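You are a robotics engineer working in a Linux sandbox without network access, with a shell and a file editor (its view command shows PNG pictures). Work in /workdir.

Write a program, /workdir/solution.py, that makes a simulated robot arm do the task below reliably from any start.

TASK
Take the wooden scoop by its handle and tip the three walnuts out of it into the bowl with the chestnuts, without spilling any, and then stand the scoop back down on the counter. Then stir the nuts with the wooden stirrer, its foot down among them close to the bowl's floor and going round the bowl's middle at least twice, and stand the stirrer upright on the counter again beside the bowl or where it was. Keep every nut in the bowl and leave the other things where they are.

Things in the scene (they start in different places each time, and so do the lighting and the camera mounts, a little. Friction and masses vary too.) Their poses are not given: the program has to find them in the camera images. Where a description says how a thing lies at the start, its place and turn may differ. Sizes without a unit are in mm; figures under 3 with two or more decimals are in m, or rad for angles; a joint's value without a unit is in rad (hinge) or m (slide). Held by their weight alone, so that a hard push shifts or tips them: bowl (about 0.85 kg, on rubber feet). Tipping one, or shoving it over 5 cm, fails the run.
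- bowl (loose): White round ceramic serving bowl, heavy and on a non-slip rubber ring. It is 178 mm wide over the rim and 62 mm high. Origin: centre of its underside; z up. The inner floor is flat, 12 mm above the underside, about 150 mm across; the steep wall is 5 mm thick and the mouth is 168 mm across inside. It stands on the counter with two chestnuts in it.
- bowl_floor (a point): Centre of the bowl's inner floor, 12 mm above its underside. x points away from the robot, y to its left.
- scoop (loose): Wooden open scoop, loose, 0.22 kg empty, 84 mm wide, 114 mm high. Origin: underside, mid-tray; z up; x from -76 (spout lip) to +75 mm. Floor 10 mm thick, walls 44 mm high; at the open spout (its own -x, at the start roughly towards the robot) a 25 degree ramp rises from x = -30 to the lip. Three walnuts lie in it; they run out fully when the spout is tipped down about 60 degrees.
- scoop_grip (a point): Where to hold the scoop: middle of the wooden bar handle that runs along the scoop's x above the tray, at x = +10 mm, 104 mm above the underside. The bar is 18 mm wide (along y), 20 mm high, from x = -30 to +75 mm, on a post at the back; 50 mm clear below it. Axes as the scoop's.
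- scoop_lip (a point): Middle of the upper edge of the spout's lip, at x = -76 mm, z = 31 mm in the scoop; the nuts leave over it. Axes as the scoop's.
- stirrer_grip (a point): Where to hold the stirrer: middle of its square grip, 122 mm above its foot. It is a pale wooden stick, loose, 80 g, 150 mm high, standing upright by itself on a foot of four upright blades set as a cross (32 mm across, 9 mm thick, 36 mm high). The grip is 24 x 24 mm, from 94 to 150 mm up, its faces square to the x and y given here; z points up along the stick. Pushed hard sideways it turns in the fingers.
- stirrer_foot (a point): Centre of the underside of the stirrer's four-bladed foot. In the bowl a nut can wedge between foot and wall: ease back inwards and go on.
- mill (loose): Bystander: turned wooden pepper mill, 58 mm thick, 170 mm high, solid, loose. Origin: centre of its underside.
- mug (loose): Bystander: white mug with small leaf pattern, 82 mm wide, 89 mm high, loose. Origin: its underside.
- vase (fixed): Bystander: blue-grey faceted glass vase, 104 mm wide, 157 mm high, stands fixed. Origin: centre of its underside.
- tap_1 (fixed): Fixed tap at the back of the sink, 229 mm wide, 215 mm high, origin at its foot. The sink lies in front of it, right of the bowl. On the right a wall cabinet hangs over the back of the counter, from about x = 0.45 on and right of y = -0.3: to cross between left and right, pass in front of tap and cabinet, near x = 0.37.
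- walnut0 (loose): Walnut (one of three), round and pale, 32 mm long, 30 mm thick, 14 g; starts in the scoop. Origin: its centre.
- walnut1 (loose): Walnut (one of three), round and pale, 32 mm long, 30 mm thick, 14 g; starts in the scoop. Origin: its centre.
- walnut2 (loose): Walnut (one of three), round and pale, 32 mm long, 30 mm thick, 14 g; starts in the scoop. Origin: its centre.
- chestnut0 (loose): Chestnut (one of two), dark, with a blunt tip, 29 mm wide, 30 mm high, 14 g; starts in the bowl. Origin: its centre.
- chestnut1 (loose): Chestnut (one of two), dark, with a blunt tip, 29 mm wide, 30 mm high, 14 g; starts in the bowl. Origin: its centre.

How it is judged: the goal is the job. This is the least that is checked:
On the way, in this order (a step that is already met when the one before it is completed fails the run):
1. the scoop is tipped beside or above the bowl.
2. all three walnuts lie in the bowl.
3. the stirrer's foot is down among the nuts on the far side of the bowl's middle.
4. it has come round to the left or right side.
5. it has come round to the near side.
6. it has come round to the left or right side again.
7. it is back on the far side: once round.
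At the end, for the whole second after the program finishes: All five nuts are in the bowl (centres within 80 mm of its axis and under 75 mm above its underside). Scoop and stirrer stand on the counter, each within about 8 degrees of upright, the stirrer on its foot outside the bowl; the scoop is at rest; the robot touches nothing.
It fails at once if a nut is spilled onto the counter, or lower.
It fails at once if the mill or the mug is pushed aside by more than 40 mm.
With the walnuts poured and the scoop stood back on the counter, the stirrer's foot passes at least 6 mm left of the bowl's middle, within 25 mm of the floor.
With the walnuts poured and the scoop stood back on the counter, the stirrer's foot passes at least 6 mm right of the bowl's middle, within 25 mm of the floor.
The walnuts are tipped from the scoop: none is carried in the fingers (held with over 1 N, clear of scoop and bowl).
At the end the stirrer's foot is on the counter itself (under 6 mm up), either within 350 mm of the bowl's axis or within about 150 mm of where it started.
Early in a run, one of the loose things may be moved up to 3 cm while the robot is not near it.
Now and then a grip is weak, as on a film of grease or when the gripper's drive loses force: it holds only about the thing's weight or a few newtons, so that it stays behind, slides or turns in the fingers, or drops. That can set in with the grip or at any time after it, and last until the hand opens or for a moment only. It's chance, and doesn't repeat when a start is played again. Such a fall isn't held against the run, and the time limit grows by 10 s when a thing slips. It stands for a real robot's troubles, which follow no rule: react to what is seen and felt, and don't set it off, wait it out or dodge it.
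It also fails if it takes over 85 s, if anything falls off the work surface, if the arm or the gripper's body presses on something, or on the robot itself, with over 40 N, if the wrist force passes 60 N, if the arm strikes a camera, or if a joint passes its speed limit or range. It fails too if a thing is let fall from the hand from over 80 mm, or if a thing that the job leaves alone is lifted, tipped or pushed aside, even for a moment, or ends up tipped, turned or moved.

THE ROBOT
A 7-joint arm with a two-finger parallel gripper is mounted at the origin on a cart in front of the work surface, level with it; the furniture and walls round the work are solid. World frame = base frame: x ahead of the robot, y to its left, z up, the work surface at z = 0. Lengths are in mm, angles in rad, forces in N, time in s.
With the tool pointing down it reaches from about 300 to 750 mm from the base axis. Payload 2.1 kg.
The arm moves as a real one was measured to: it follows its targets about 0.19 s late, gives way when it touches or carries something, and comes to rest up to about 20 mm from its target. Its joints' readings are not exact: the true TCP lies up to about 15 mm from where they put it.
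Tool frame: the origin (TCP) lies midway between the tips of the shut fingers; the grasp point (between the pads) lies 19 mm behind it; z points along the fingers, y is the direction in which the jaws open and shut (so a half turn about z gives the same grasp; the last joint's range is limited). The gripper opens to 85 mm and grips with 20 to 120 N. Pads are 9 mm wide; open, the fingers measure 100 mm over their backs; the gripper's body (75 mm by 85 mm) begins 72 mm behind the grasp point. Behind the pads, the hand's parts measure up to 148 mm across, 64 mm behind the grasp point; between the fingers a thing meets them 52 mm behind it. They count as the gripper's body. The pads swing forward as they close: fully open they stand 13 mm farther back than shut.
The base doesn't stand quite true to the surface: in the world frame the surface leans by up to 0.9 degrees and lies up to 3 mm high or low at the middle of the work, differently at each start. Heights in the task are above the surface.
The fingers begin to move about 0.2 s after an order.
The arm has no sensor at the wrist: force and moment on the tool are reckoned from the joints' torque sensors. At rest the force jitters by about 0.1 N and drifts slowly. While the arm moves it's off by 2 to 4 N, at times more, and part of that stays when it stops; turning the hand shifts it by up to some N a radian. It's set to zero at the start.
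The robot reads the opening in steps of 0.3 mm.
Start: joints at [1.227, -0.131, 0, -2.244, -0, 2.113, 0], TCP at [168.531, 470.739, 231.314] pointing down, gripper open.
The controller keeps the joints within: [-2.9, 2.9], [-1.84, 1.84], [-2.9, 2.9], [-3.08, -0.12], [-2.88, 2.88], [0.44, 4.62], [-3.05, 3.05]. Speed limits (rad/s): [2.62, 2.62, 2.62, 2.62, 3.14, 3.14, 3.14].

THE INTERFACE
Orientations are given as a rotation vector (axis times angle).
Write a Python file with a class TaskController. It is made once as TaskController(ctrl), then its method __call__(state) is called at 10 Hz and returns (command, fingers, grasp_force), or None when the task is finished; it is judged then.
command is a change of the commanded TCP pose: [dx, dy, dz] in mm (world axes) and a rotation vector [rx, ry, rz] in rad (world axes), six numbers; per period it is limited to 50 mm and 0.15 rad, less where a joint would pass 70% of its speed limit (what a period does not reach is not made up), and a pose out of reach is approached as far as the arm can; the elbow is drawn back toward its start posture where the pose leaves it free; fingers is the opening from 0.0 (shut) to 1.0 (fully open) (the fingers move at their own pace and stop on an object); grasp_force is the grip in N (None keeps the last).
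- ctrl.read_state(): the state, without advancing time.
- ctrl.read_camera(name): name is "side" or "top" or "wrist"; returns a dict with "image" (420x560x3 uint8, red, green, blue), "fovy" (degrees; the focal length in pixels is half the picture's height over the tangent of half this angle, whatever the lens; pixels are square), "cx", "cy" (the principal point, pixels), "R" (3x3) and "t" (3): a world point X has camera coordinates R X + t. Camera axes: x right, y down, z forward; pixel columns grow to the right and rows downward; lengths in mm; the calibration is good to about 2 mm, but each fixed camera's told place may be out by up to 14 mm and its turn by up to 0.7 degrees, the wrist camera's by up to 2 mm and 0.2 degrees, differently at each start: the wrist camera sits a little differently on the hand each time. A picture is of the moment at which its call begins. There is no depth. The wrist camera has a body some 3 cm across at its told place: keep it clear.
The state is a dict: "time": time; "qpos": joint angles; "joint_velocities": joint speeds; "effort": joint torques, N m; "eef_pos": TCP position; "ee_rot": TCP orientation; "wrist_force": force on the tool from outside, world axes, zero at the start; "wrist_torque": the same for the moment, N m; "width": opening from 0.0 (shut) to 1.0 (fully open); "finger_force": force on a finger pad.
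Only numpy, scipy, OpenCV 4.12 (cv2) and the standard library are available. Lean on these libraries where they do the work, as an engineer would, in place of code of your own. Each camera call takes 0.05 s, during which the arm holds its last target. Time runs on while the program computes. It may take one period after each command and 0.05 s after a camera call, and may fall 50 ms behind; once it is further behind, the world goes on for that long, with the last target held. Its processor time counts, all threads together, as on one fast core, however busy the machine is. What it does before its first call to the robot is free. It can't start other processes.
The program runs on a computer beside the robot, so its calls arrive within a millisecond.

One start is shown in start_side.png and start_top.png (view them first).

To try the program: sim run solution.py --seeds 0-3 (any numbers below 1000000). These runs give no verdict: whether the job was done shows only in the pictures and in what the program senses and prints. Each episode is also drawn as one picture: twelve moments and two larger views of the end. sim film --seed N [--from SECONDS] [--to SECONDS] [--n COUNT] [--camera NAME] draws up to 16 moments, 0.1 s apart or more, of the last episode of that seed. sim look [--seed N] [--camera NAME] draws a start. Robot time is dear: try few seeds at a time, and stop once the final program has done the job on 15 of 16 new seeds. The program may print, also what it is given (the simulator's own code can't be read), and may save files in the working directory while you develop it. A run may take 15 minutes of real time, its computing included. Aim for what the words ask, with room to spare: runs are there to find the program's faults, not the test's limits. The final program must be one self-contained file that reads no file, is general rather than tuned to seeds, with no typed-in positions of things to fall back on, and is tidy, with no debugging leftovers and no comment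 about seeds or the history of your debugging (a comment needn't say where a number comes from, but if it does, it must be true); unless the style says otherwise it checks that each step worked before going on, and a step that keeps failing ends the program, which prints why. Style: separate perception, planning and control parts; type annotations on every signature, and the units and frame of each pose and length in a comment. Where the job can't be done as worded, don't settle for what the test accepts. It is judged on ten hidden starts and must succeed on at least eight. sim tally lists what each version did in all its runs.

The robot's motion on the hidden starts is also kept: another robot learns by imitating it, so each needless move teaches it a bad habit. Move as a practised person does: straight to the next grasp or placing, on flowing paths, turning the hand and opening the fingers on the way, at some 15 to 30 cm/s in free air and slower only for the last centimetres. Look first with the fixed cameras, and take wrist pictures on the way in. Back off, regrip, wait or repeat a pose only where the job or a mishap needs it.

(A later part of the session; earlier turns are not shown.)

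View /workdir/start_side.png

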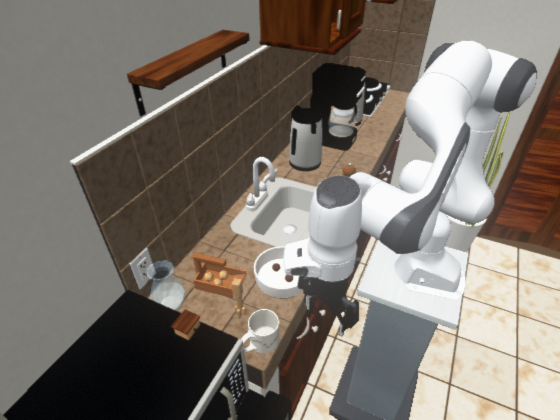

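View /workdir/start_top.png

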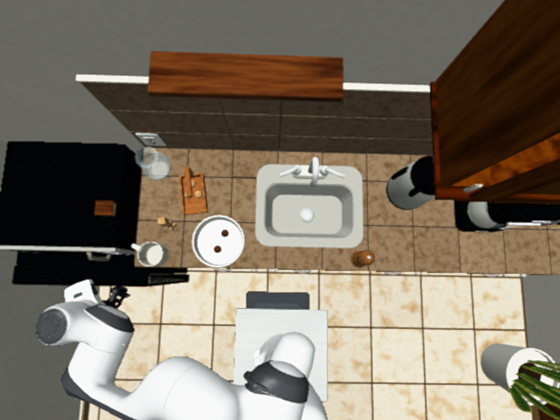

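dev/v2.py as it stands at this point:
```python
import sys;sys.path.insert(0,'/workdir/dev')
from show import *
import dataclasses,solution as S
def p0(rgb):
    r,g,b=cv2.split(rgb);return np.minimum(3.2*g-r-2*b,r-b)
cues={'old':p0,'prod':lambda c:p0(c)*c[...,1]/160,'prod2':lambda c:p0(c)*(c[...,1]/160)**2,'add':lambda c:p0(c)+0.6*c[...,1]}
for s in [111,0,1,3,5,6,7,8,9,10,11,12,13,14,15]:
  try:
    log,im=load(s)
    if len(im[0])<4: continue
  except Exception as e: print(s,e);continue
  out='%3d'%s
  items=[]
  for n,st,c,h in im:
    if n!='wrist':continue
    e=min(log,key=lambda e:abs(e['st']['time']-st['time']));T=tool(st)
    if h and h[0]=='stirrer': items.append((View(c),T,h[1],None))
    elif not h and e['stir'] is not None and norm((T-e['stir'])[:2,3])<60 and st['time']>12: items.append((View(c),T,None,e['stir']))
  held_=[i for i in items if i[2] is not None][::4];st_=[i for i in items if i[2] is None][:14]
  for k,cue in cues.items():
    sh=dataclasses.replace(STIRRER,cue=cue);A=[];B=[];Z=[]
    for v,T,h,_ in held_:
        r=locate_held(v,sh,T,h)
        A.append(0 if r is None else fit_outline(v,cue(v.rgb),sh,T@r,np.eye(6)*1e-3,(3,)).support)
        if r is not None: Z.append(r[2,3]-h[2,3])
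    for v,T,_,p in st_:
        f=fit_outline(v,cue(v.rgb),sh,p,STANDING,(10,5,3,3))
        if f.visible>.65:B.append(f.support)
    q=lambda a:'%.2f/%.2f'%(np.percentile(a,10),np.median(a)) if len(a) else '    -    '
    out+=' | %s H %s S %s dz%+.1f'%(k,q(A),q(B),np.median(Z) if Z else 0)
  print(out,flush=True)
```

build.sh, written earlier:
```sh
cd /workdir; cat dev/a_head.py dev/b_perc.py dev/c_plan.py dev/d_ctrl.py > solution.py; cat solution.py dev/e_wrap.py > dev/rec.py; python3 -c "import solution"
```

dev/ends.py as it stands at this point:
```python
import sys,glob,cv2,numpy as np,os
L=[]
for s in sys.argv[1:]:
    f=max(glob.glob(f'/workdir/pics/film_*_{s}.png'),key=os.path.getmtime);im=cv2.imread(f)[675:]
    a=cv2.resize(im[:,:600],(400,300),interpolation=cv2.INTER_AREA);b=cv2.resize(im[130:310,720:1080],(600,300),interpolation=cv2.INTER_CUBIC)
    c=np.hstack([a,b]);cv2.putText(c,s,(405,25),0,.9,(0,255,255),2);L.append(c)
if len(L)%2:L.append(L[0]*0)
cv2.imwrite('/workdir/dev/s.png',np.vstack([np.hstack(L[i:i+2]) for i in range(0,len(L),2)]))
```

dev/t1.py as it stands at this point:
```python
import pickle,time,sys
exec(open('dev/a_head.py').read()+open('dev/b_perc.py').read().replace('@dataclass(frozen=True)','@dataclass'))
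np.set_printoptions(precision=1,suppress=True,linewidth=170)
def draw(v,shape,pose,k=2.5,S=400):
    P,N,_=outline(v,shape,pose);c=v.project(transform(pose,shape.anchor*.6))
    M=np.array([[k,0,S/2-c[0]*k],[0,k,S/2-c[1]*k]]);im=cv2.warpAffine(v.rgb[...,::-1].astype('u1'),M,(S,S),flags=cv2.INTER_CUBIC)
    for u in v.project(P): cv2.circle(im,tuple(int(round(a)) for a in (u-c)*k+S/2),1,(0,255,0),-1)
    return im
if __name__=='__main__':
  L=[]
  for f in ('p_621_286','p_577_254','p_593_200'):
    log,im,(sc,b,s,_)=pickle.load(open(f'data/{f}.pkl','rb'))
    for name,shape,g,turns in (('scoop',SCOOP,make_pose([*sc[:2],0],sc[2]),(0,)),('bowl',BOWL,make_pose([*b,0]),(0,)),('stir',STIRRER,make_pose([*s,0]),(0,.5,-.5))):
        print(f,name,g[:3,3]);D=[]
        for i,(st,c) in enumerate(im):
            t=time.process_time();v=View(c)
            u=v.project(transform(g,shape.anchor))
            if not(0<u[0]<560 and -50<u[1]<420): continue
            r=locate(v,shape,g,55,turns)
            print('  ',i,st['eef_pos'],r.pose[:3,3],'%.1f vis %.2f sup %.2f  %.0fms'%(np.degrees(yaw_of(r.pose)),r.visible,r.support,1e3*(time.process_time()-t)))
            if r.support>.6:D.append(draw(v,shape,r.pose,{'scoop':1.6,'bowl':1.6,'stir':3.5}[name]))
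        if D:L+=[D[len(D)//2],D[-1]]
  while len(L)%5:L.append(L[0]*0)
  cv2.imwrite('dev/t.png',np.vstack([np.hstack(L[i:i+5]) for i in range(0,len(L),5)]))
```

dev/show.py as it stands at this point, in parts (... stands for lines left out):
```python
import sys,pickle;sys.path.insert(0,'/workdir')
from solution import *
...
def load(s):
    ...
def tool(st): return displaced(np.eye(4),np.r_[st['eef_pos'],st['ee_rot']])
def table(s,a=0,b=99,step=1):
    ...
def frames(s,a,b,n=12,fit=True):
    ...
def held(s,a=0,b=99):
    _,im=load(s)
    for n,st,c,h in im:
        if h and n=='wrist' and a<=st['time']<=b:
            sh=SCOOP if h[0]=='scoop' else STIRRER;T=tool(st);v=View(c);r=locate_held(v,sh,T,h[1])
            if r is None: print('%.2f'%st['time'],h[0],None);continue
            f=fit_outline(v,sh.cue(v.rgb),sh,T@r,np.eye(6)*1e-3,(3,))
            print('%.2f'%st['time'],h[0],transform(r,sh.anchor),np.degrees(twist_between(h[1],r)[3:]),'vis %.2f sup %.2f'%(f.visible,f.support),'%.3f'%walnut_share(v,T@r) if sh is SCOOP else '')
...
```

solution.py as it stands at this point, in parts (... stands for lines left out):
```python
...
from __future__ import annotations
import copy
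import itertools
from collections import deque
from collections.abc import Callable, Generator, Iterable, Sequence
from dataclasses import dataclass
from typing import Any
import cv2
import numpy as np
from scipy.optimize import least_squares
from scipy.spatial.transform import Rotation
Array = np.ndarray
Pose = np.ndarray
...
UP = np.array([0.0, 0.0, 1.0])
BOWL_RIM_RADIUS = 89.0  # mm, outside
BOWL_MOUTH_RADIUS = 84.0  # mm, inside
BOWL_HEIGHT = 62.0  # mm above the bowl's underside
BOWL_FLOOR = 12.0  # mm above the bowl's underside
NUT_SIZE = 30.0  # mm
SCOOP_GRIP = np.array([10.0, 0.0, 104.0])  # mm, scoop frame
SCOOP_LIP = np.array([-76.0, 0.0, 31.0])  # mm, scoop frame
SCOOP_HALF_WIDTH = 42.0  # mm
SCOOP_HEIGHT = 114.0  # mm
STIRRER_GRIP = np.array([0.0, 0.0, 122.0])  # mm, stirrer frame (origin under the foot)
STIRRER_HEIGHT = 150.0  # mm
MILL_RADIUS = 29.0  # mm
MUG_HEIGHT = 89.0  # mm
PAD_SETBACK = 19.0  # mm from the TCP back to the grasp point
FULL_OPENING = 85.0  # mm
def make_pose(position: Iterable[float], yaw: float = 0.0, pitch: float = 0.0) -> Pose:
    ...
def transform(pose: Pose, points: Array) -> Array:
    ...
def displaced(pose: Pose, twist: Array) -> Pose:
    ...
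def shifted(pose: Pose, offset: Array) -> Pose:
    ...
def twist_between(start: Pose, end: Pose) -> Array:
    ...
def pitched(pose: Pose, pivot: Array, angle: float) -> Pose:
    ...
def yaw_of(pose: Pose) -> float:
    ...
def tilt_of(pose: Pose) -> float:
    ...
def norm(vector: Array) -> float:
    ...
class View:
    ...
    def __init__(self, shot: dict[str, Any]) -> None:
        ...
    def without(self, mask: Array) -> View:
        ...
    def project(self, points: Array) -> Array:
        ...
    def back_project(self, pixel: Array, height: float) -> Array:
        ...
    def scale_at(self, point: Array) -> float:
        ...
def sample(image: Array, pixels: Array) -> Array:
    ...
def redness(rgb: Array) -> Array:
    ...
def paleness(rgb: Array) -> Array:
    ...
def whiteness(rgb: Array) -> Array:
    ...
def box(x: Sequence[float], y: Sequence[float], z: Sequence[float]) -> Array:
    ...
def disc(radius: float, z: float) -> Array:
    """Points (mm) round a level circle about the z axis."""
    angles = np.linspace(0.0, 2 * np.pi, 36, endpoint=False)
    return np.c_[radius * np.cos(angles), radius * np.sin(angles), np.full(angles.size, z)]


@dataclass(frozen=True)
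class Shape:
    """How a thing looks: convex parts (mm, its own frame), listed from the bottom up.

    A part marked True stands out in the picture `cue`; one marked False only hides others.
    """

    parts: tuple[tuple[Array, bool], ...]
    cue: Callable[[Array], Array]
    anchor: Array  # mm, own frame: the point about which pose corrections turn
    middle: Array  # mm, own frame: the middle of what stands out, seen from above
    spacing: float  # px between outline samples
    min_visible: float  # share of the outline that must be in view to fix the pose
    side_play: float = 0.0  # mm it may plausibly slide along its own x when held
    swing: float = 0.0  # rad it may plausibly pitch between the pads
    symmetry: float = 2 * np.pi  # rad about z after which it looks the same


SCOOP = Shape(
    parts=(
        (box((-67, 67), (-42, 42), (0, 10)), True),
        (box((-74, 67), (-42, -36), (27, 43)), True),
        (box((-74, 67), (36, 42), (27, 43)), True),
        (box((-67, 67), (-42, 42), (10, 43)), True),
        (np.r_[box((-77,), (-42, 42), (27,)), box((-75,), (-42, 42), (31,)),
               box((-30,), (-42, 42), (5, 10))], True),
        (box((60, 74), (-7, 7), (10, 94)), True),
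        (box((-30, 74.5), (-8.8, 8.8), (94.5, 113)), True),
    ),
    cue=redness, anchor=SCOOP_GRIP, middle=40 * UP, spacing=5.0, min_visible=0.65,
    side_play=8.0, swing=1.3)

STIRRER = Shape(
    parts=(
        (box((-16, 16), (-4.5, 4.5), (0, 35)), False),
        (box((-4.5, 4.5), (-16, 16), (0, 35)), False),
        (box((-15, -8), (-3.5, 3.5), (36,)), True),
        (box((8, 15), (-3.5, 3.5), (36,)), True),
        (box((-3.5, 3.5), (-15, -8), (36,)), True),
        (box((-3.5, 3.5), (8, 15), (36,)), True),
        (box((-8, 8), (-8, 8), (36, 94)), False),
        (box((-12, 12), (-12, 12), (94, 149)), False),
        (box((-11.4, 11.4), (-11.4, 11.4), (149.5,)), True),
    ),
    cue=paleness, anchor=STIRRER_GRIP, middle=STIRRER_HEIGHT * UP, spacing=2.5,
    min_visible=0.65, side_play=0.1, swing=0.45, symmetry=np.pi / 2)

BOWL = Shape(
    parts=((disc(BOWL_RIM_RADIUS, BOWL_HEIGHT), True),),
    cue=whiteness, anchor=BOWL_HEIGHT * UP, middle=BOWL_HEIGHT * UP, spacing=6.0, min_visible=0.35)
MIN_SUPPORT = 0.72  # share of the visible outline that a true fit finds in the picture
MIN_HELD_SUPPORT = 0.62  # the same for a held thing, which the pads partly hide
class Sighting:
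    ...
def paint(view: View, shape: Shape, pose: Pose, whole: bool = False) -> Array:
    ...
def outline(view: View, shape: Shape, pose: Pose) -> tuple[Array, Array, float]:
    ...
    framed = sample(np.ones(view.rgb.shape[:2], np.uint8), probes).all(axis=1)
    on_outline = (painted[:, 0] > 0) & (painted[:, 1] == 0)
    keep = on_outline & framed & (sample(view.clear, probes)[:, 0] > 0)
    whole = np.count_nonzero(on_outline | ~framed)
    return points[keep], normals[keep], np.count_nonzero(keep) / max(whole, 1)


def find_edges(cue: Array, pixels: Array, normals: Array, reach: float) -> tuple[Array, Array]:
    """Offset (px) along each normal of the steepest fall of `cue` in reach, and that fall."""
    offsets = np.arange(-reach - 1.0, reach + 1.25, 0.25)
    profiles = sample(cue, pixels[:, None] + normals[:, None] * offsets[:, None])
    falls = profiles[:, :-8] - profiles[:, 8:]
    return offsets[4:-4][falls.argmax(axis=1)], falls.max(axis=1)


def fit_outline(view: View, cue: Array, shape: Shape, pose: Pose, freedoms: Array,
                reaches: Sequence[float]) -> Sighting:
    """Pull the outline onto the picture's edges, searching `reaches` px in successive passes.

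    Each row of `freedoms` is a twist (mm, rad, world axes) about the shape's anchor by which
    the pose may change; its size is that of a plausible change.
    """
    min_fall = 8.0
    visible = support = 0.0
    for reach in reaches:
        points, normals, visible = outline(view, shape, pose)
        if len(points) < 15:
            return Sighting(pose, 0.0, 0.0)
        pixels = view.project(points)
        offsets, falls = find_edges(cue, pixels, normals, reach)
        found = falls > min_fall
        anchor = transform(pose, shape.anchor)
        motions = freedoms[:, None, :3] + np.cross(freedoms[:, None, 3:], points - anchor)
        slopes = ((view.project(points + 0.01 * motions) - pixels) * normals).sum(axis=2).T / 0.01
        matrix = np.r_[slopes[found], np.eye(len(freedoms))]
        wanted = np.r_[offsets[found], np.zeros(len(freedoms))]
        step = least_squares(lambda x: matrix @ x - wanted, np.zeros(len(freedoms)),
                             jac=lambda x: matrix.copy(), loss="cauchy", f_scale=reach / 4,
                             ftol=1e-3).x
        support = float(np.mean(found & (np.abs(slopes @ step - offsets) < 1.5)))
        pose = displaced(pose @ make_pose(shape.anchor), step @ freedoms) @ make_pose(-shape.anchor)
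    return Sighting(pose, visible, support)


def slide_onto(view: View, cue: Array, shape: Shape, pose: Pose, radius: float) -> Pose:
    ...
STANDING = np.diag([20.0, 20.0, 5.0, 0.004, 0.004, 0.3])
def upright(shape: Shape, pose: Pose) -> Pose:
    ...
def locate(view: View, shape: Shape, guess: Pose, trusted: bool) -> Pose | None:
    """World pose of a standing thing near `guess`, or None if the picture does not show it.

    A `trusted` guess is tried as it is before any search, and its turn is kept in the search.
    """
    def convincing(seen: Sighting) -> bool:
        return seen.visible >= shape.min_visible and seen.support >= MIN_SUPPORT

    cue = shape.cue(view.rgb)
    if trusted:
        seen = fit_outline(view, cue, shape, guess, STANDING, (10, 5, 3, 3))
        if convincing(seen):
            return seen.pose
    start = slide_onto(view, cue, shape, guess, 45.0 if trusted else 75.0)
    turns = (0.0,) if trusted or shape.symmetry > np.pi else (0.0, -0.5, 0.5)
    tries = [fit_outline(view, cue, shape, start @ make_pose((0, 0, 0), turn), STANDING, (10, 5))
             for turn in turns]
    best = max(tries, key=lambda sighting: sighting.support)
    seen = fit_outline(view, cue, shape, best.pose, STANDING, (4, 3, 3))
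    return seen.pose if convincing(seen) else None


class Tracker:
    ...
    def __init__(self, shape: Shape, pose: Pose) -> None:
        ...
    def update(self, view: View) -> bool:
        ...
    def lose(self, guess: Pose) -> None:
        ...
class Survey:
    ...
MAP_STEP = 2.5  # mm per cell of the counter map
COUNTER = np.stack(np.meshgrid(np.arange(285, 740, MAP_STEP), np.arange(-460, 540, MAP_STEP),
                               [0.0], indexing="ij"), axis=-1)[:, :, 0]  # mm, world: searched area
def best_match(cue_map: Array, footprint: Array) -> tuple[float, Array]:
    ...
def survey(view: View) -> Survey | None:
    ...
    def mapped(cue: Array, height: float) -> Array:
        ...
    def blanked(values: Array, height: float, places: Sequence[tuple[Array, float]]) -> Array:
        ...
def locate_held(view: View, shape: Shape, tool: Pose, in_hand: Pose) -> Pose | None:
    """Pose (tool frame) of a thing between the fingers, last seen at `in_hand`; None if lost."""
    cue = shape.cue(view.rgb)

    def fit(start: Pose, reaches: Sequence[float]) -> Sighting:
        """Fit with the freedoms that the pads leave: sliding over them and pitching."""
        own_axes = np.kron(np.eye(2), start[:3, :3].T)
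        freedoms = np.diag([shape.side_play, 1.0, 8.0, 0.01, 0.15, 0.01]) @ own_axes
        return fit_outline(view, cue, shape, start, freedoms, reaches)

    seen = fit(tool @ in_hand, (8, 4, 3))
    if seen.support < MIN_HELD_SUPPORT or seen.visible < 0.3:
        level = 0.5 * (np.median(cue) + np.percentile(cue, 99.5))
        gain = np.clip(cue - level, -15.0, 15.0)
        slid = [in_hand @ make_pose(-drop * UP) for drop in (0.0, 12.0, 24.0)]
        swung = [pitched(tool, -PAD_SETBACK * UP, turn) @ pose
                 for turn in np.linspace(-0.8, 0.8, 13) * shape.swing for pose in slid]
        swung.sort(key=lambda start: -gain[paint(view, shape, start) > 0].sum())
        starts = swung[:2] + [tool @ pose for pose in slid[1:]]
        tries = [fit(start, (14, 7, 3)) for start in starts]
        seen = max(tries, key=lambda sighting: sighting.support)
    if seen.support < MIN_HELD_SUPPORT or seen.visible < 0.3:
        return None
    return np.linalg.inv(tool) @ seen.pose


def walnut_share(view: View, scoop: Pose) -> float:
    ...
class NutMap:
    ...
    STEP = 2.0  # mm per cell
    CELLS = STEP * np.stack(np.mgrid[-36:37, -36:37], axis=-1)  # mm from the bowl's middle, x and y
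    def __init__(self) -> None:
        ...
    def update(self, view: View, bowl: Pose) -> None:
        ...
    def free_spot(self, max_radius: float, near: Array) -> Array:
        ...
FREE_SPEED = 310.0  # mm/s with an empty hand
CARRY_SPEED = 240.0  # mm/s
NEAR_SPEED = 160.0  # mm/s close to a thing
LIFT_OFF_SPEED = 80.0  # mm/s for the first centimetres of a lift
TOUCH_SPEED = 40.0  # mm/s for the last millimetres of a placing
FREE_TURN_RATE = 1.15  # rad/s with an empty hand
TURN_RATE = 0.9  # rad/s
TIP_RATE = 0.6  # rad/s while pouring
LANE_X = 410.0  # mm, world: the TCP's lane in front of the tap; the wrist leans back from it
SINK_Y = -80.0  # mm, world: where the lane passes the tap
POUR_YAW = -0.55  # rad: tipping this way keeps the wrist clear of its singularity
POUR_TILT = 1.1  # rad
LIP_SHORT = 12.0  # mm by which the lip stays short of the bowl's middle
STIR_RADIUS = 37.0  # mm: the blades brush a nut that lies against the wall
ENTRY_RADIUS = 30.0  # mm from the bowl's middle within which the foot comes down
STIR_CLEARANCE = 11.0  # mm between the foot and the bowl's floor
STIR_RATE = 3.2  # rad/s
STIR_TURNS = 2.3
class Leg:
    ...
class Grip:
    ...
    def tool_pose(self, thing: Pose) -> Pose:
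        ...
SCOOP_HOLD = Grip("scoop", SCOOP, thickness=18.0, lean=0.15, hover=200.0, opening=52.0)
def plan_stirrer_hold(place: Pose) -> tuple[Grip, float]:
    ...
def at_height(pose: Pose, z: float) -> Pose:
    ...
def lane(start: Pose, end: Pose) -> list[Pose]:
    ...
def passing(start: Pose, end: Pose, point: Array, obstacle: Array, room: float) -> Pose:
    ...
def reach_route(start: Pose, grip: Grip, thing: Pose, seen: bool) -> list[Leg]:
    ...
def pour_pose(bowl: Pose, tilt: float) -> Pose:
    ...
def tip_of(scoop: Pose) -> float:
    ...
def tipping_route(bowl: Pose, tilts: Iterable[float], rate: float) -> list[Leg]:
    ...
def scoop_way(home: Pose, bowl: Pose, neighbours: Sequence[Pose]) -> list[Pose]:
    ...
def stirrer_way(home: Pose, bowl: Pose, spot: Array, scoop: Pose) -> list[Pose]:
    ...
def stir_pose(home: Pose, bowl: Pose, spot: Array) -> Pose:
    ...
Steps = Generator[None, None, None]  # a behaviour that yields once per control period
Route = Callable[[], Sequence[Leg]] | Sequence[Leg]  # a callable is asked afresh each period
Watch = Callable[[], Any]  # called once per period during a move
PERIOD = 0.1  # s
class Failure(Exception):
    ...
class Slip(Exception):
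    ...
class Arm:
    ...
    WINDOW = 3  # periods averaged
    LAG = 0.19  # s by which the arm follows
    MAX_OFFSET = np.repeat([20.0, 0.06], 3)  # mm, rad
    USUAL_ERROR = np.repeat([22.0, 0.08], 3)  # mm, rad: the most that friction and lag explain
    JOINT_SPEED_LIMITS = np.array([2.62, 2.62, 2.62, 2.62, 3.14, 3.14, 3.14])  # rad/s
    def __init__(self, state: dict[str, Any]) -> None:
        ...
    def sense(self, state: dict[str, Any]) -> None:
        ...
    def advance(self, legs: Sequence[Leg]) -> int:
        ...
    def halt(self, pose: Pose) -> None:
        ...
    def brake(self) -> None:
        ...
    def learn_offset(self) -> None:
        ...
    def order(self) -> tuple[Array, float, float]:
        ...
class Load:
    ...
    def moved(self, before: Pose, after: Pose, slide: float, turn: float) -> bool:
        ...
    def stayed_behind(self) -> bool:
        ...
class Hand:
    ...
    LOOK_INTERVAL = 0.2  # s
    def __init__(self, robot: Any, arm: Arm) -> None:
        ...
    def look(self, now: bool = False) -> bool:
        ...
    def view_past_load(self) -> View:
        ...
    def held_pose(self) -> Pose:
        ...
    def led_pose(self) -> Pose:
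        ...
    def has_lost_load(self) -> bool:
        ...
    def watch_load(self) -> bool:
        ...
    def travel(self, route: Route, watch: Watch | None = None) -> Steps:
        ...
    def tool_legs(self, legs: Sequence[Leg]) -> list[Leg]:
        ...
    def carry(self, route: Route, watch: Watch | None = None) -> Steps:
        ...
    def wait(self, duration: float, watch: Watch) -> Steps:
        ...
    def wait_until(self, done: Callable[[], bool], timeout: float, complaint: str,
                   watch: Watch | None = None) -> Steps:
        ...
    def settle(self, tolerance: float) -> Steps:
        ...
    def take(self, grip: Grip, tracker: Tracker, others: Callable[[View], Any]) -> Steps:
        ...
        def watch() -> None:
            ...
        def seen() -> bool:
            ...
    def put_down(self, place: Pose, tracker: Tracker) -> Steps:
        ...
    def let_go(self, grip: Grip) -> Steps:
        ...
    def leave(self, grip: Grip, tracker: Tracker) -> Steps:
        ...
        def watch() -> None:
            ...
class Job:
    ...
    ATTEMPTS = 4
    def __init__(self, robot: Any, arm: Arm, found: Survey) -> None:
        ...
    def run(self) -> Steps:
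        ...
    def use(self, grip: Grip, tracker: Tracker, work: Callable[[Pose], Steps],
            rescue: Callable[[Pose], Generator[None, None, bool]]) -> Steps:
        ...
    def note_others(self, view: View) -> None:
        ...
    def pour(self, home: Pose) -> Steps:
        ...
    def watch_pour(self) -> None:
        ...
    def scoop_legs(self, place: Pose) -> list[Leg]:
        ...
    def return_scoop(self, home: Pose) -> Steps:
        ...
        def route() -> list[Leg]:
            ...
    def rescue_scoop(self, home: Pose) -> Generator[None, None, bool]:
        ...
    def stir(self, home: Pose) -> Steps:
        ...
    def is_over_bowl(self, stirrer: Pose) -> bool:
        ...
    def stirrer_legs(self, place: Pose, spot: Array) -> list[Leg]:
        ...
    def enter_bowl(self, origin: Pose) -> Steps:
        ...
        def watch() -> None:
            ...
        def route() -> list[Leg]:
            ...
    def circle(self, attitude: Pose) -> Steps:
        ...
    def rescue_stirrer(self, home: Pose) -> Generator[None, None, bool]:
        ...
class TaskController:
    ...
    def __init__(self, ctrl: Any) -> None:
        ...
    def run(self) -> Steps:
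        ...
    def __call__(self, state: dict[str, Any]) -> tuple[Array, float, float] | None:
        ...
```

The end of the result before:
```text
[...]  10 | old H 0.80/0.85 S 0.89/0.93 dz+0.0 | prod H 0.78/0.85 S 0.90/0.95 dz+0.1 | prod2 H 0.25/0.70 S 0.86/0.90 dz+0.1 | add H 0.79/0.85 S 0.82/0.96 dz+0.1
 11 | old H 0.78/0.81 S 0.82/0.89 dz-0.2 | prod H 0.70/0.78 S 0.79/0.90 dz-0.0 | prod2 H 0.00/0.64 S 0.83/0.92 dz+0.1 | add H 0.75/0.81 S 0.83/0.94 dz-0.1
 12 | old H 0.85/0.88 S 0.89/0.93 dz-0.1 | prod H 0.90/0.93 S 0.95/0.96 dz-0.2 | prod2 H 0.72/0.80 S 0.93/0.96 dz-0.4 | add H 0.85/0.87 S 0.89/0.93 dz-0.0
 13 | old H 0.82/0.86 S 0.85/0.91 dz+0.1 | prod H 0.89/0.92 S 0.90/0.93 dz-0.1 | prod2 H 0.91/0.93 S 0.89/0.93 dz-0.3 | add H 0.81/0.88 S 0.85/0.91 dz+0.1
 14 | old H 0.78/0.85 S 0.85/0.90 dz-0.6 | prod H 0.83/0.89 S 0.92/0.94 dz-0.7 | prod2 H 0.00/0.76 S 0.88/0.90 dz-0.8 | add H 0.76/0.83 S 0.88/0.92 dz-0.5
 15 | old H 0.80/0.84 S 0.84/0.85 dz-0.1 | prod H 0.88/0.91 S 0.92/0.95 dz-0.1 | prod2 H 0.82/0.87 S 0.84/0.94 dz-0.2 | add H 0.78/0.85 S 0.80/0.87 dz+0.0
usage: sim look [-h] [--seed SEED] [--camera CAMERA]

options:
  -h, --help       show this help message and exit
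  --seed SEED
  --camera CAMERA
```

```bash
cd /workdir && cat > dev/v3.py <<'E'
import sys;sys.path.insert(0,'/workdir/dev')
from show import *
import dataclasses,time
LIT=dataclasses.replace(STIRRER,parts=(
 (box((-16,16),(-4.3,4.3),(1,35.5)),True),(box((-4.3,4.3),(-16,16),(1,35.5)),True),
 (np.r_[disc(float(sys.argv[1]),36),disc(float(sys.argv[1]),94)],True),(box((-11.6,11.6),(-11.6,11.6),(94.5,149.5)),True)),spacing=4.0) if len(sys.argv)>1 else dataclasses.replace(STIRRER,parts=tuple((c,True) for c,_ in STIRRER.parts))
log,im=load(111)
im=[x for x in im if x[0]=='wrist' and 15<x[1]['time']<18.5]
L=[]
for i,(_,st,c,h) in enumerate(im):
    v=View(c);e=min(log,key=lambda e:abs(e['st']['time']-st['time']))
    I=c['image'][...,::-1].copy()
    t=time.process_time();f=fit_outline(v,paleness(v.rgb),LIT,e['stir'],STANDING,(10,5,3,3));t=time.process_time()-t
    g=fit_outline(v,paleness(v.rgb),STIRRER,f.pose,STANDING,(3,3))
    print('%.2f vis %.2f sup %.2f'%(st['time'],f.visible,f.support),transform(f.pose,STIRRER_GRIP),'%.2f'%yaw_of(f.pose),'%.0fms'%(t*1e3),'| %.2f'%g.support,transform(g.pose,STIRRER_GRIP))
    I=cv2.resize(I,None,fx=2,fy=2)
    for u in v.project(outline(v,LIT,f.pose)[0]): cv2.circle(I,(int(2*u[0]+1),int(2*u[1]+1)),1,(255,0,0),-1)
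    u=v.project(transform(e['stir'],np.array([0,0,110.]))).astype(int); u=2*np.clip(u,[80,110],[480,310])
    if i%2==0:L.append(I[u[1]-220:u[1]+220,u[0]-160:u[0]+160])
cv2.imwrite('dev/t.png',np.hstack(L[:6]))
E
export OMP_NUM_THREADS=1; python3 dev/v3.py 8; echo; python3 dev/v3.py
```

View /workdir/dev/t.png

```text
15.15 vis 0.90 sup 0.68 [491.5 461.5 116.7] 0.32 16ms | 0.78 [490.8 450.1 127.6]
15.40 vis 1.00 sup 0.64 [495.6 464.2 113.4] 0.33 14ms | 0.77 [492.6 454.5 125.6]
15.65 vis 1.00 sup 0.68 [503.4 467.9 104.7] 0.37 14ms | 0.61 [494.1 455.9 126.3]
15.90 vis 1.00 sup 0.84 [504.2 463.9 110.6] 0.40 14ms | 0.66 [494.7 456.6 127.8]
16.15 vis 1.00 sup 0.79 [504.0 464.6 113.0] 0.39 14ms | 0.63 [495.0 457.8 126.7]
17.10 vis 1.00 sup 0.73 [504.2 461.1 119.6] 0.41 16ms | 0.46 [502.1 459.2 121.9]
17.45 vis 1.00 sup 0.67 [503.3 465.5 117.9] 0.45 18ms | 0.61 [495.1 458.5 127.0]
17.70 vis 1.00 sup 0.75 [503.3 463.8 118.1] 0.44 16ms | 0.65 [495.2 457.1 126.9]
17.95 vis 1.00 sup 0.80 [504.0 463.7 116.7] 0.44 14ms | 0.60 [495.5 456.8 127.6]
18.20 vis 1.00 sup 0.86 [504.3 460.5 115.3] 0.37 13ms | 0.56 [496.3 454.9 128.5]
18.45 vis 1.00 sup 0.92 [504.6 460.6 113.5] 0.37 14ms | 0.60 [495.6 454.4 129.4]

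15.15 vis 0.84 sup 0.79 [492.1 472.3 105.9] 0.37 16ms | 0.74 [490.9 452.7 124.8]
15.40 vis 1.00 sup 0.73 [497.8 471.0 104.3] 0.36 13ms | 0.74 [492.4 454.5 125.6]
15.65 vis 1.00 sup 0.71 [508.3 474.1  93.4] 0.37 12ms | 0.64 [494.9 457.0 123.9]
15.90 vis 1.00 sup 0.81 [510.0 468.0 100.6] 0.39 12ms | 0.68 [496.4 457.7 124.6]
16.15 vis 1.00 sup 0.78 [508.9 468.1 106.0] 0.39 13ms | 0.64 [494.6 457.6 127.2]
17.10 vis 1.00 sup 0.73 [508.7 464.0 115.4] 0.40 13ms | 0.50 [505.3 461.4 118.7]
17.45 vis 1.00 sup 0.71 [508.4 468.7 113.2] 0.40 13ms | 0.64 [496.9 459.8 125.1]
17.70 vis 1.00 sup 0.69 [507.7 466.4 114.3] 0.39 12ms | 0.64 [495.7 457.4 126.5]
17.95 vis 1.00 sup 0.74 [508.0 466.0 112.6] 0.40 14ms | 0.61 [496.2 457.3 126.8]
18.20 vis 1.00 sup 0.86 [508.2 463.1 109.1] 0.38 14ms | 0.59 [496.6 455.0 127.9]
18.45 vis 1.00 sup 0.87 [509.7 463.8 105.0] 0.37 12ms | 0.60 [496.4 454.8 127.9]
```

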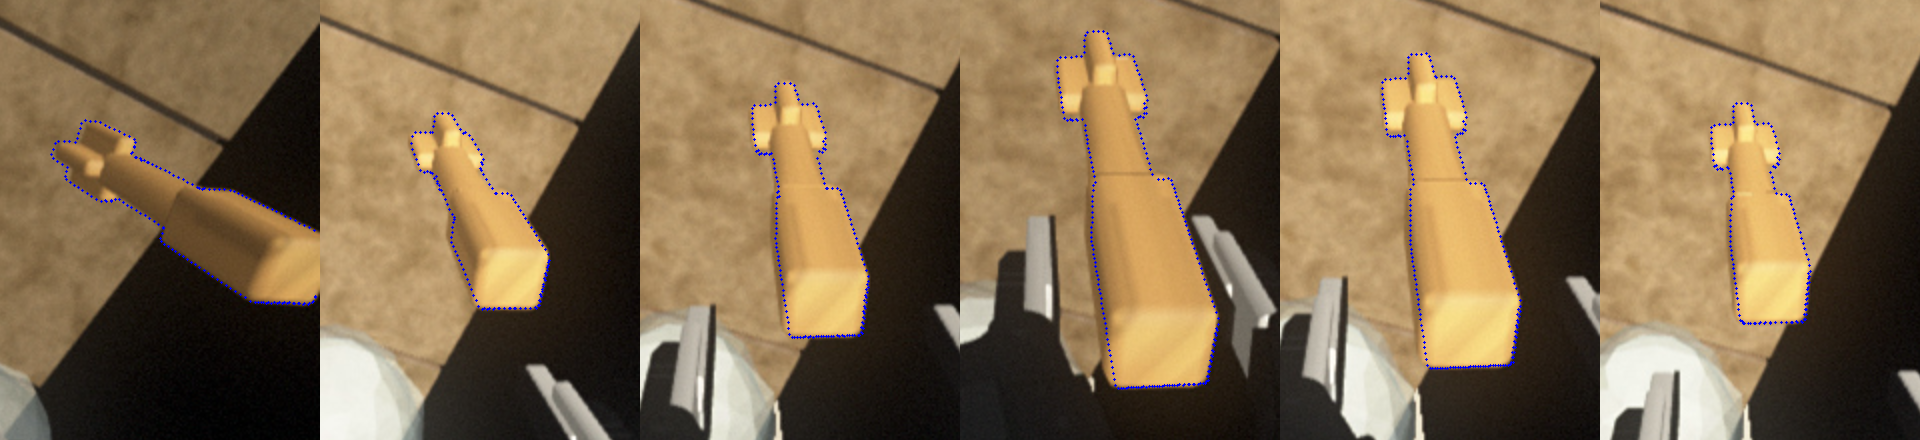

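```bash
cd /workdir && sed -i "s|^cues=.*|cues={'old':p0,**{'k%.2f'%k:(lambda c,k=k:np.minimum(p0(c)*.5/k,.5*c[...,1])) for k in (.3,.4,.5)}}|" dev/v2.py && OMP_NUM_THREADS=1 python3 dev/v2.py
```

```text
111 | old H     -     S 0.60/0.63 dz+0.0 | k0.30 H     -     S 0.75/0.83 dz+0.0 | k0.40 H     -     S 0.76/0.82 dz+0.0 | k0.50 H     -     S 0.73/0.83 dz+0.0
  0 | old H 0.76/0.78 S 0.85/0.96 dz-0.1 | k0.30 H 0.54/0.65 S 0.87/0.91 dz-0.0 | k0.40 H 0.64/0.67 S 0.86/0.90 dz-0.1 | k0.50 H 0.65/0.68 S 0.84/0.92 dz-0.1
  1 | old H 0.77/0.82 S 0.88/0.93 dz+0.4 | k0.30 H 0.00/0.64 S 0.79/0.94 dz-0.0 | k0.40 H 0.00/0.63 S 0.79/0.93 dz-0.2 | k0.50 H 0.67/0.71 S 0.80/0.94 dz+0.1
  3 | old H 0.78/0.84 S 0.76/0.92 dz-0.2 | k0.30 H 0.71/0.80 S 0.89/0.95 dz-0.2 | k0.40 H 0.71/0.76 S 0.89/0.95 dz-0.2 | k0.50 H 0.75/0.86 S 0.84/0.94 dz-0.2
  5 | old H 0.89/0.91 S 0.80/0.83 dz-0.2 | k0.30 H 0.79/0.86 S 0.88/0.94 dz-0.6 | k0.40 H 0.81/0.85 S 0.92/0.93 dz-0.6 | k0.50 H 0.86/0.88 S 0.86/0.92 dz-0.6
  6 | old H 0.75/0.88 S 0.79/0.91 dz+0.1 | k0.30 H 0.83/0.90 S 0.86/0.93 dz+0.1 | k0.40 H 0.82/0.90 S 0.90/0.95 dz+0.1 | k0.50 H 0.81/0.91 S 0.83/0.92 dz+0.0
  7 | old H 0.84/0.88 S 0.90/0.95 dz-0.1 | k0.30 H 0.78/0.85 S 0.91/0.95 dz-0.1 | k0.40 H 0.81/0.86 S 0.89/0.95 dz-0.1 | k0.50 H 0.87/0.88 S 0.90/0.95 dz-0.1
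  8 | old H 0.86/0.88 S 0.94/0.99 dz+0.1 | k0.30 H 0.88/0.89 S 0.89/0.95 dz+0.1 | k0.40 H 0.89/0.92 S 0.89/0.96 dz+0.1 | k0.50 H 0.90/0.92 S 0.93/0.97 dz+0.0
  9 | old H 0.77/0.82 S 0.87/0.95 dz-0.0 | k0.30 H 0.79/0.83 S 0.84/0.94 dz+0.0 | k0.40 H 0.77/0.83 S 0.86/0.94 dz+0.0 | k0.50 H 0.81/0.87 S 0.85/0.94 dz-0.0
 10 | old H 0.80/0.85 S 0.89/0.93 dz+0.0 | k0.30 H 0.00/0.00 S 0.79/0.92 dz+0.1 | k0.40 H 0.00/0.56 S 0.78/0.92 dz+0.0 | k0.50 H 0.00/0.62 S 0.78/0.92 dz+0.0
 11 | old H 0.78/0.81 S 0.82/0.89 dz-0.2 | k0.30 H 0.19/0.69 S 0.81/0.90 dz-0.1 | k0.40 H 0.63/0.69 S 0.81/0.90 dz-0.1 | k0.50 H 0.69/0.77 S 0.81/0.86 dz-0.4
 12 | old H 0.85/0.88 S 0.89/0.93 dz-0.1 | k0.30 H 0.81/0.84 S 0.80/0.84 dz-0.0 | k0.40 H 0.83/0.87 S 0.79/0.85 dz-0.0 | k0.50 H 0.84/0.88 S 0.87/0.88 dz-0.1
 13 | old H 0.82/0.86 S 0.85/0.91 dz+0.1 | k0.30 H 0.80/0.83 S 0.86/0.90 dz+0.2 | k0.40 H 0.82/0.86 S 0.87/0.91 dz+0.2 | k0.50 H 0.84/0.86 S 0.87/0.91 dz+0.1
 14 | old H 0.78/0.85 S 0.85/0.90 dz-0.6 | k0.30 H 0.00/0.64 S 0.86/0.94 dz-1.1 | k0.40 H 0.32/0.68 S 0.87/0.94 dz-1.1 | k0.50 H 0.32/0.71 S 0.88/0.93 dz-1.1
 15 | old H 0.80/0.84 S 0.84/0.85 dz-0.1 | k0.30 H 0.74/0.79 S 0.76/0.84 dz+0.1 | k0.40 H 0.77/0.83 S 0.76/0.85 dz+0.1 | k0.50 H 0.78/0.84 S 0.82/0.86 dz+0.1
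```

```bash
cd /workdir && cat > dev/v4.py <<'E'
import sys;sys.path.insert(0,'/workdir/dev')
from show import *
import dataclasses,solution as S
fo=S.fit_outline;cur={}
def fit2(view,cue,shape,*a):
    cur['g']=np.ascontiguousarray(view.rgb[...,1]);return fo(view,cue,shape,*a)
S.fit_outline=fit2
def fe(cue,pixels,normals,reach):
    offsets=np.arange(-reach-1.0,reach+1.25,0.25);P=pixels[:,None]+normals[:,None]*offsets[:,None]
    a=sample(cue,P);b=sample(cur['g'],P);fa=a[:,:-8]-a[:,8:];fb=b[:,:-8]-b[:,8:]
    falls=cur['f'](fa,fb)
    return offsets[4:-4][falls.argmax(axis=1)],falls.max(axis=1)
S.find_edges=fe
R=lambda x:np.maximum(x,0)
V={'old':lambda a,b:a,'g':lambda a,b:b,'sum.5':lambda a,b:R(a)+.5*R(b),'sum1':lambda a,b:R(a)+R(b),'max1':lambda a,b:np.maximum(a,b)}
for s in [111,0,1,3,5,6,7,8,9,10,11,12,13,14,15]:
  log,im=load(s)
  out='%3d'%s;items=[]
  for n,st,c,h in im:
    if n!='wrist':continue
    e=min(log,key=lambda e:abs(e['st']['time']-st['time']));T=tool(st)
    if s==111 and abs(st['time']-17.1)<.06: h=('stirrer',np.linalg.inv(T)@e['stir'])
    if h and h[0]=='stirrer': items.append((View(c),T,h[1],None))
    elif not h and e['stir'] is not None and norm((T-e['stir'])[:2,3])<60 and st['time']>12: items.append((View(c),T,None,e['stir']))
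  held_=[i for i in items if i[2] is not None][::4];st_=[i for i in items if i[2] is None][:14]
  for k,f in V.items():
    cur['f']=f;sh=STIRRER;cue=paleness;A=[];B=[];Z=[]
    for v,T,h,_ in held_:
        r=locate_held(v,sh,T,h)
        A.append(0 if r is None else fit2(v,cue(v.rgb),sh,T@r,np.eye(6)*1e-3,(3,)).support)
        if r is not None: Z.append(r[2,3]-h[2,3])
    for v,T,_,p in st_:
        f=fit2(v,cue(v.rgb),sh,p,STANDING,(10,5,3,3))
        if f.visible>.65:B.append(f.support)
    q=lambda a:'%.2f/%.2f'%(np.percentile(a,10),np.median(a)) if len(a) else '    -    '
    out+=' | %s H %s S %s %+.1f~%.1f'%(k,q(A),q(B),np.median(Z) if Z else 0,np.std(Z) if Z else 0)
  print(out,flush=True)
E
OMP_NUM_THREADS=1 python3 dev/v4.py
```

```text
111 | old H 0.00/0.00 S 0.60/0.63 +0.0~0.0 | g H 0.74/0.74 S 0.92/0.96 -3.5~0.0 | sum.5 H 0.00/0.00 S 0.74/0.83 +0.0~0.0 | sum1 H 0.73/0.73 S 0.90/0.96 -3.5~0.0 | max1 H 0.74/0.74 S 0.91/0.99 -3.5~0.0
  0 | old H 0.76/0.78 S 0.85/0.96 -0.1~0.1 | g H 0.77/0.81 S 0.84/0.95 +0.0~0.2 | sum.5 H 0.80/0.84 S 0.90/0.96 -0.0~0.1 | sum1 H 0.82/0.85 S 0.92/0.97 -0.0~0.1 | max1 H 0.82/0.85 S 0.89/0.96 -0.0~0.1
  1 | old H 0.77/0.82 S 0.88/0.93 +0.4~0.4 | g H 0.64/0.74 S 0.84/0.95 +0.4~0.2 | sum.5 H 0.76/0.83 S 0.91/0.95 +0.4~0.4 | sum1 H 0.76/0.81 S 0.89/0.97 +0.5~0.3 | max1 H 0.81/0.85 S 0.86/0.92 +0.5~0.2
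  3 | old H 0.78/0.84 S 0.76/0.92 -0.2~0.2 | g H 0.78/0.84 S 0.83/0.93 -0.1~0.1 | sum.5 H 0.82/0.87 S 0.78/0.93 -0.1~0.2 | sum1 H 0.82/0.85 S 0.80/0.93 -0.1~0.2 | max1 H 0.84/0.88 S 0.88/0.94 -0.2~0.1
  5 | old H 0.89/0.91 S 0.80/0.83 -0.2~0.1 | g H 0.68/0.80 S 0.91/0.94 -0.6~0.2 | sum.5 H 0.90/0.93 S 0.89/0.90 -0.2~0.1 | sum1 H 0.91/0.94 S 0.93/0.96 -0.3~0.1 | max1 H 0.81/0.88 S 0.93/0.98 -0.5~0.2
  6 | old H 0.75/0.88 S 0.79/0.91 +0.1~0.1 | g H 0.81/0.84 S 0.94/0.95 +0.1~0.2 | sum.5 H 0.83/0.90 S 0.90/0.94 +0.1~0.1 | sum1 H 0.85/0.91 S 0.92/0.95 +0.1~0.1 | max1 H 0.90/0.92 S 0.96/0.97 +0.1~0.1
  7 | old H 0.84/0.88 S 0.90/0.95 -0.1~0.1 | g H 0.70/0.80 S 0.81/0.93 -0.0~0.2 | sum.5 H 0.83/0.88 S 0.91/0.97 -0.1~0.1 | sum1 H 0.85/0.90 S 0.93/0.97 -0.1~0.1 | max1 H 0.86/0.91 S 0.89/0.95 -0.0~0.1
  8 | old H 0.86/0.88 S 0.94/0.99 +0.1~0.1 | g H 0.80/0.85 S 0.92/0.92 +0.1~0.0 | sum.5 H 0.87/0.89 S 0.93/0.97 +0.0~0.1 | sum1 H 0.87/0.91 S 0.93/0.97 +0.1~0.1 | max1 H 0.88/0.91 S 0.93/0.99 +0.0~0.0
  9 | old H 0.77/0.82 S 0.87/0.95 -0.0~0.1 | g H 0.80/0.83 S 0.83/0.94 +0.1~0.1 | sum.5 H 0.77/0.86 S 0.88/0.95 -0.0~0.1 | sum1 H 0.82/0.86 S 0.89/0.95 +0.0~0.1 | max1 H 0.80/0.87 S 0.86/0.95 +0.1~0.1
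 10 | old H 0.80/0.85 S 0.89/0.93 +0.0~0.1 | g H 0.68/0.70 S 0.83/0.96 +0.1~0.2 | sum.5 H 0.83/0.86 S 0.90/0.94 +0.1~0.1 | sum1 H 0.73/0.78 S 0.82/0.96 +0.1~0.1 | max1 H 0.76/0.80 S 0.86/0.97 -0.0~0.1
 11 | old H 0.78/0.81 S 0.82/0.89 -0.2~0.2 | g H 0.60/0.75 S 0.82/0.92 -0.0~0.2 | sum.5 H 0.78/0.83 S 0.81/0.94 -0.2~0.2 | sum1 H 0.77/0.82 S 0.84/0.93 -0.1~0.2 | max1 H 0.79/0.83 S 0.84/0.92 -0.1~0.2
 12 | old H 0.85/0.88 S 0.89/0.93 -0.1~0.1 | g H 0.71/0.82 S 0.87/0.92 +0.0~0.1 | sum.5 H 0.87/0.90 S 0.90/0.94 -0.1~0.1 | sum1 H 0.87/0.89 S 0.88/0.94 -0.0~0.1 | max1 H 0.88/0.91 S 0.91/0.93 -0.0~0.1
 13 | old H 0.82/0.86 S 0.85/0.91 +0.1~0.3 | g H 0.73/0.81 S 0.78/0.90 +0.2~0.3 | sum.5 H 0.81/0.88 S 0.85/0.92 +0.2~0.3 | sum1 H 0.82/0.88 S 0.85/0.91 +0.1~0.3 | max1 H 0.83/0.88 S 0.89/0.92 +0.1~0.2
 14 | old H 0.78/0.85 S 0.85/0.90 -0.6~0.4 | g H 0.63/0.73 S 0.82/0.92 -0.1~0.3 | sum.5 H 0.78/0.85 S 0.87/0.90 -0.5~0.4 | sum1 H 0.78/0.84 S 0.89/0.91 -0.4~0.4 | max1 H 0.77/0.87 S 0.90/0.95 -0.4~0.3
 15 | old H 0.80/0.84 S 0.84/0.85 -0.1~0.2 | g H 0.70/0.82 S 0.77/0.88 +0.2~0.1 | sum.5 H 0.84/0.86 S 0.86/0.88 +0.0~0.1 | sum1 H 0.85/0.88 S 0.87/0.89 +0.1~0.1 | max1 H 0.86/0.88 S 0.90/0.91 +0.1~0.1
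```

```bash
cd /workdir && cp solution.py dev/sol_v15.py && python3 - <<'E'
p='dev/b_perc.py'; s=open(p).read()
def rep(a,b,n=1):
    global s
    assert s.count(a)==n,(a,s.count(a)); s=s.replace(a,b)
rep('''def box(x''','''def brightness(rgb: Array) -> Array:
    """Tells the top of a thing from its sides where their colours are alike."""
    return cv2.extractChannel(rgb, 1)


def box(x''')
rep('''    A part marked True stands out in the picture `cue`; one marked False only hides others.
''','''    A part marked True stands out in the first of the `cues`, and any of them may show its edge;
    one marked False only hides others.
''')
rep("    cue: Callable[[Array], Array]\n","    cues: tuple[Callable[[Array], Array], ...]\n")
rep("cue=redness, anchor","cues=(redness,), anchor")
rep('''    cue=paleness, anchor=STIRRER_GRIP, middle=STIRRER_HEIGHT * UP, spacing=2.5,
''','''    cues=(paleness, brightness), anchor=STIRRER_GRIP, middle=STIRRER_HEIGHT * UP, spacing=2.5,
''')
rep("cue=whiteness, anchor=BOWL_HEIGHT * UP, middle=BOWL_HEIGHT * UP, spacing=6.0, min_visible=0.35)","cues=(whiteness,), anchor=BOWL_HEIGHT * UP, middle=BOWL_HEIGHT * UP, spacing=6.0,\n    min_visible=0.35)")
rep('''def find_edges(cue: Array, pixels: Array, normals: Array, reach: float) -> tuple[Array, Array]:
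    """Offset (px) along each normal of the steepest fall of `cue` in reach, and that fall."""
''','''def find_edges(cues: Sequence[Array], pixels: Array, normals: Array,
               reach: float) -> tuple[Array, Array]:
    """Offset (px) along each normal of the steepest fall of any cue in reach, and that fall."""
''')
rep('''    profiles = sample(cue, pixels[:, None] + normals[:, None] * offsets[:, None])
    falls = profiles[:, :-8] - profiles[:, 8:]
''','''    probes = pixels[:, None] + normals[:, None] * offsets[:, None]
    profiles = np.stack([sample(cue, probes) for cue in cues])
    falls = (profiles[..., :-8] - profiles[..., 8:]).max(axis=0)
''')
rep("def fit_outline(view: View, cue: Array,","def fit_outline(view: View, cues: Sequence[Array],")
rep("find_edges(cue, pixels","find_edges(cues, pixels")
rep("    cue = shape.cue(view.rgb)\n","    cues = [cue(view.rgb) for cue in shape.cues]\n",2)
s=s.replace("fit_outline(view, cue, ","fit_outline(view, cues, ")
rep("slide_onto(view, cue, shape, guess","slide_onto(view, cues[0], shape, guess")
rep('''0.5 * (np.median(cue) + np.percentile(cue, 99.5))
        gain = np.clip(cue - level''','''0.5 * (np.median(cues[0]) + np.percentile(cues[0], 99.5))
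        gain = np.clip(cues[0] - level''')
open(p,'w').write(s)
E
sh dev/build.sh; sed -i 's/sh.cue(v.rgb)/[q(v.rgb) for q in sh.cues]/' dev/show.py; awk 'length>100{print FNR}' solution.py
cat > dev/v5.py <<'E'
import sys;sys.path.insert(0,'/workdir/dev')
from show import *
import solution as N, sol_v15 as O
from multiprocessing import Pool
def one(s):
  cv2.setNumThreads(1)
  log,im=load(s);rng=np.random.default_rng(s);R={k:np.zeros(6,int) for k in 'ON'};fr=[];oth=[];hl=[]
  t1=next((e['st']['time'] for e in log if e['inh'] is not None and 'stir' in e['ph']),17)
  for n,st,c,h in im:
    if n!='wrist':continue
    e=min(log,key=lambda e:abs(e['st']['time']-st['time']));T=tool(st)
    if h and h[0]=='stirrer': hl.append((c,T,h[1]))
    if not h and e['stir'] is not None and norm((T-e['stir'])[:2,3])<90 and 12<st['time']<t1+2:
        f=N.locate(N.View(c),N.STIRRER,e['stir'],True)
        if f is not None: fr.append((c,f))
    elif st['time']<12: oth.append((c,T))
  for c,p in fr[:8]:
    for k in range(4):
      g=make_pose(p[:3,3]+np.r_[rng.uniform(-35,35,2),rng.uniform(-10,10)],rng.uniform(-.8,.8))
      for key,M in (('O',O),('N',N)):
        t=M.Tracker(M.STIRRER,g);ok=t.update(M.View(c))
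        R[key][0 if not ok else 1 if norm((t.pose-p)[:3,3])<8 else 2]+=1
  # stirrer absent: guesses in front of the camera during the scoop phase, and fingers w/o stirrer
  sp=log[-1]['stir']
  for c,T in oth[::2]:
    g=make_pose(np.r_[T[:2,3]+rng.uniform(-70,70,2),0],rng.uniform(-.8,.8))
    if norm((g-sp)[:2,3])<110: continue
    for key,M in (('O',O),('N',N)):
        t=M.Tracker(M.STIRRER,g);R[key][3]+=1;R[key][4]+=t.update(M.View(c))
        if hl: R[key][5]+=M.locate_held(M.View(c),M.STIRRER,T,hl[0][2]) is not None
  return s,R
print('miss good wrong | absent tried, false standing, false held')
for s,R in Pool(4).map(one,[111,0,1,3,5,6,7,8,9,10,11,12,13,14,15]): print(s,R['O'],R['N'])
E
OMP_NUM_THREADS=1 python3 dev/v5.py
```

```text
miss good wrong | absent tried, false standing, false held
111 [32  0  0 23  0  0] [10 22  0 23  0  0]
0 [ 0 16  0 19  0  0] [ 0 16  0 19  0  0]
1 [ 0 20  0 21  0  0] [ 1 19  0 21  0  0]
3 [ 1 28  3 19  0  0] [ 1 31  0 19  0  0]
5 [ 3 16 13 22  0  0] [ 3 29  0 22  0  0]
6 [ 1 19  0 23  0  0] [ 0 20  0 23  0  0]
7 [ 0 20  0 22  0  0] [ 0 20  0 22  0  0]
8 [ 2 18  0 19  0  0] [ 2 18  0 19  0  0]
9 [ 0 24  0 21  0  0] [ 0 24  0 21  0  0]
10 [ 0 20  0 23  0  0] [ 0 20  0 23  0  0]
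11 [ 0 28  0 23  0  0] [ 1 27  0 23  0  0]
12 [ 0 16  0 21  0  0] [ 3 13  0 21  0  0]
13 [ 0 20  0 20  0  0] [ 0 20  0 20  0  0]
14 [ 3 22  3 21  0  1] [ 4 21  3 21  0  0]
15 [ 1 15  0 20  0  0] [ 1 15  0 20  0  1]
```

```bash
cd /workdir && cp solution.py dev/sol_v16.py && sed -i 's/slide_onto(view, cues\[0\], shape/slide_onto(view, sum(cues), shape/' dev/b_perc.py && sh dev/build.sh && sed -i 's/sol_v15/sol_v16/' dev/v5.py && OMP_NUM_THREADS=1 python3 dev/v5.py
```

```text
miss good wrong | absent tried, false standing, false held
111 [10 22  0 23  0  0] [ 0 32  0 23  0  0]
0 [ 0 16  0 19  0  0] [ 0 16  0 19  0  0]
1 [ 1 19  0 21  0  0] [ 1 19  0 21  0  0]
3 [ 1 31  0 19  0  0] [ 0 32  0 19  0  0]
5 [ 3 29  0 22  0  0] [ 0 32  0 22  0  0]
6 [ 0 20  0 23  0  0] [ 0 20  0 23  0  0]
7 [ 0 20  0 22  0  0] [ 0 20  0 22  0  0]
8 [ 2 18  0 19  0  0] [ 0 20  0 19  0  0]
9 [ 0 24  0 21  0  0] [ 0 24  0 21  0  0]
10 [ 0 20  0 23  0  0] [ 0 20  0 23  0  0]
11 [ 1 27  0 23  0  0] [ 0 28  0 23  0  0]
12 [ 3 13  0 21  0  0] [ 3 13  0 21  0  0]
13 [ 0 20  0 20  0  0] [ 0 20  0 20  0  0]
14 [ 4 21  3 21  0  0] [ 4 21  3 21  0  0]
15 [ 1 15  0 20  0  1] [ 1 15  0 20  0  1]
```

```bash
cd /workdir && cp solution.py dev/sol_v17.py && sed -i 's/slide_onto(view, sum(cues), shape/slide_onto(view, np.prod(cues, axis=0), shape/' dev/b_perc.py && sh dev/build.sh && sed -i 's/sol_v16/sol_v17/' dev/v5.py && OMP_NUM_THREADS=1 python3 dev/v5.py; cat > dev/v6.py <<'E'
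import sys;sys.path.insert(0,'/workdir/dev')
from show import *
import solution as N, sol_v15, sol_v16, sol_v17
for s in [3,13,14,15]:
  log,im=load(s);rng=np.random.default_rng(s);R=np.zeros((4,3),int)
  for n,st,c,h in im:
    e=min(log,key=lambda e:abs(e['st']['time']-st['time']))
    if n!='wrist' or h or e['stir'] is None or norm((e['stir']-e['bowl'])[:2,3])>60: continue
    p=N.locate(N.View(c),N.STIRRER,e['stir'],True)
    if p is None: continue
    for k in range(6):
      g=make_pose(p[:3,3]+np.r_[rng.uniform(-25,25,2),rng.uniform(-10,10)],yaw_of(p)+rng.uniform(-.3,.3))
      for i,M in enumerate((sol_v15,sol_v16,sol_v17,N)):
        t=M.Tracker(M.STIRRER,g);ok=t.update(M.View(c));R[i,0 if not ok else 1 if norm((t.pose-p)[:3,3])<8 else 2]+=1
  print(s,R.tolist())
E
OMP_NUM_THREADS=1 python3 dev/v6.py
```

```text
miss good wrong | absent tried, false standing, false held
111 [ 0 32  0 23  0  0] [ 0 32  0 23  0  0]
0 [ 0 16  0 19  0  0] [ 0 16  0 19  0  0]
1 [ 1 19  0 21  0  0] [ 1 19  0 21  0  0]
3 [ 0 32  0 19  0  0] [ 0 32  0 19  0  0]
5 [ 0 32  0 22  0  0] [ 0 32  0 22  0  0]
6 [ 0 20  0 23  0  0] [ 0 20  0 23  0  0]
7 [ 0 20  0 22  0  0] [ 0 20  0 22  0  0]
8 [ 0 20  0 19  0  0] [ 0 20  0 19  0  0]
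9 [ 0 24  0 21  0  0] [ 0 24  0 21  0  0]
10 [ 0 20  0 23  0  0] [ 0 20  0 23  0  0]
11 [ 0 28  0 23  0  0] [ 0 28  0 23  0  0]
12 [ 3 13  0 21  0  0] [ 2 14  0 21  0  0]
13 [ 0 20  0 20  0  0] [ 0 20  0 20  0  0]
14 [ 4 21  3 21  0  0] [ 4 21  3 21  0  0]
15 [ 1 15  0 20  0  1] [ 1 15  0 20  0  1]
3 [[0, 0, 0], [0, 0, 0], [0, 0, 0], [0, 0, 0]]
13 [[0, 24, 0], [1, 23, 0], [6, 18, 0], [1, 23, 0]]
14 [[0, 0, 0], [0, 0, 0], [0, 0, 0], [0, 0, 0]]
15 [[0, 24, 0], [0, 24, 0], [21, 3, 0], [0, 24, 0]]
```

```bash
cd /workdir && python3 - <<'E'
p='dev/b_perc.py'; s=open(p).read()
a='''    A part marked True stands out in the first of the `cues`, and any of them may show its edge;
    one marked False only hides others.
'''
assert a in s
s=s.replace(a,'''    A part marked True stands out in the `cues`, any of which may show its edge; one marked False
    only hides others.
''')
open(p,'w').write(s)
E
sh dev/build.sh; awk 'length>100{print FNR}' solution.py; sim film --seed 108 --from 0 --to 35 --n 2 --camera top; python3 -c "
import cv2,glob,os;f=max(glob.glob('pics/part_*'),key=os.path.getmtime);print(f,cv2.imread(f).shape)"; sim film --seed 108 --from 30 --to 30 --n 1 --camera top; python3 -c "
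import cv2,glob,os;f=max(glob.glob('pics/part_*'),key=os.path.getmtime);print(f,cv2.imread(f).shape)"
```

```text
picture: /workdir/pics/part_5_108.png
pics/part_5_108.png (450, 1200, 3)
picture: /workdir/pics/part_6_108.png
pics/part_6_108.png (450, 1200, 3)
```

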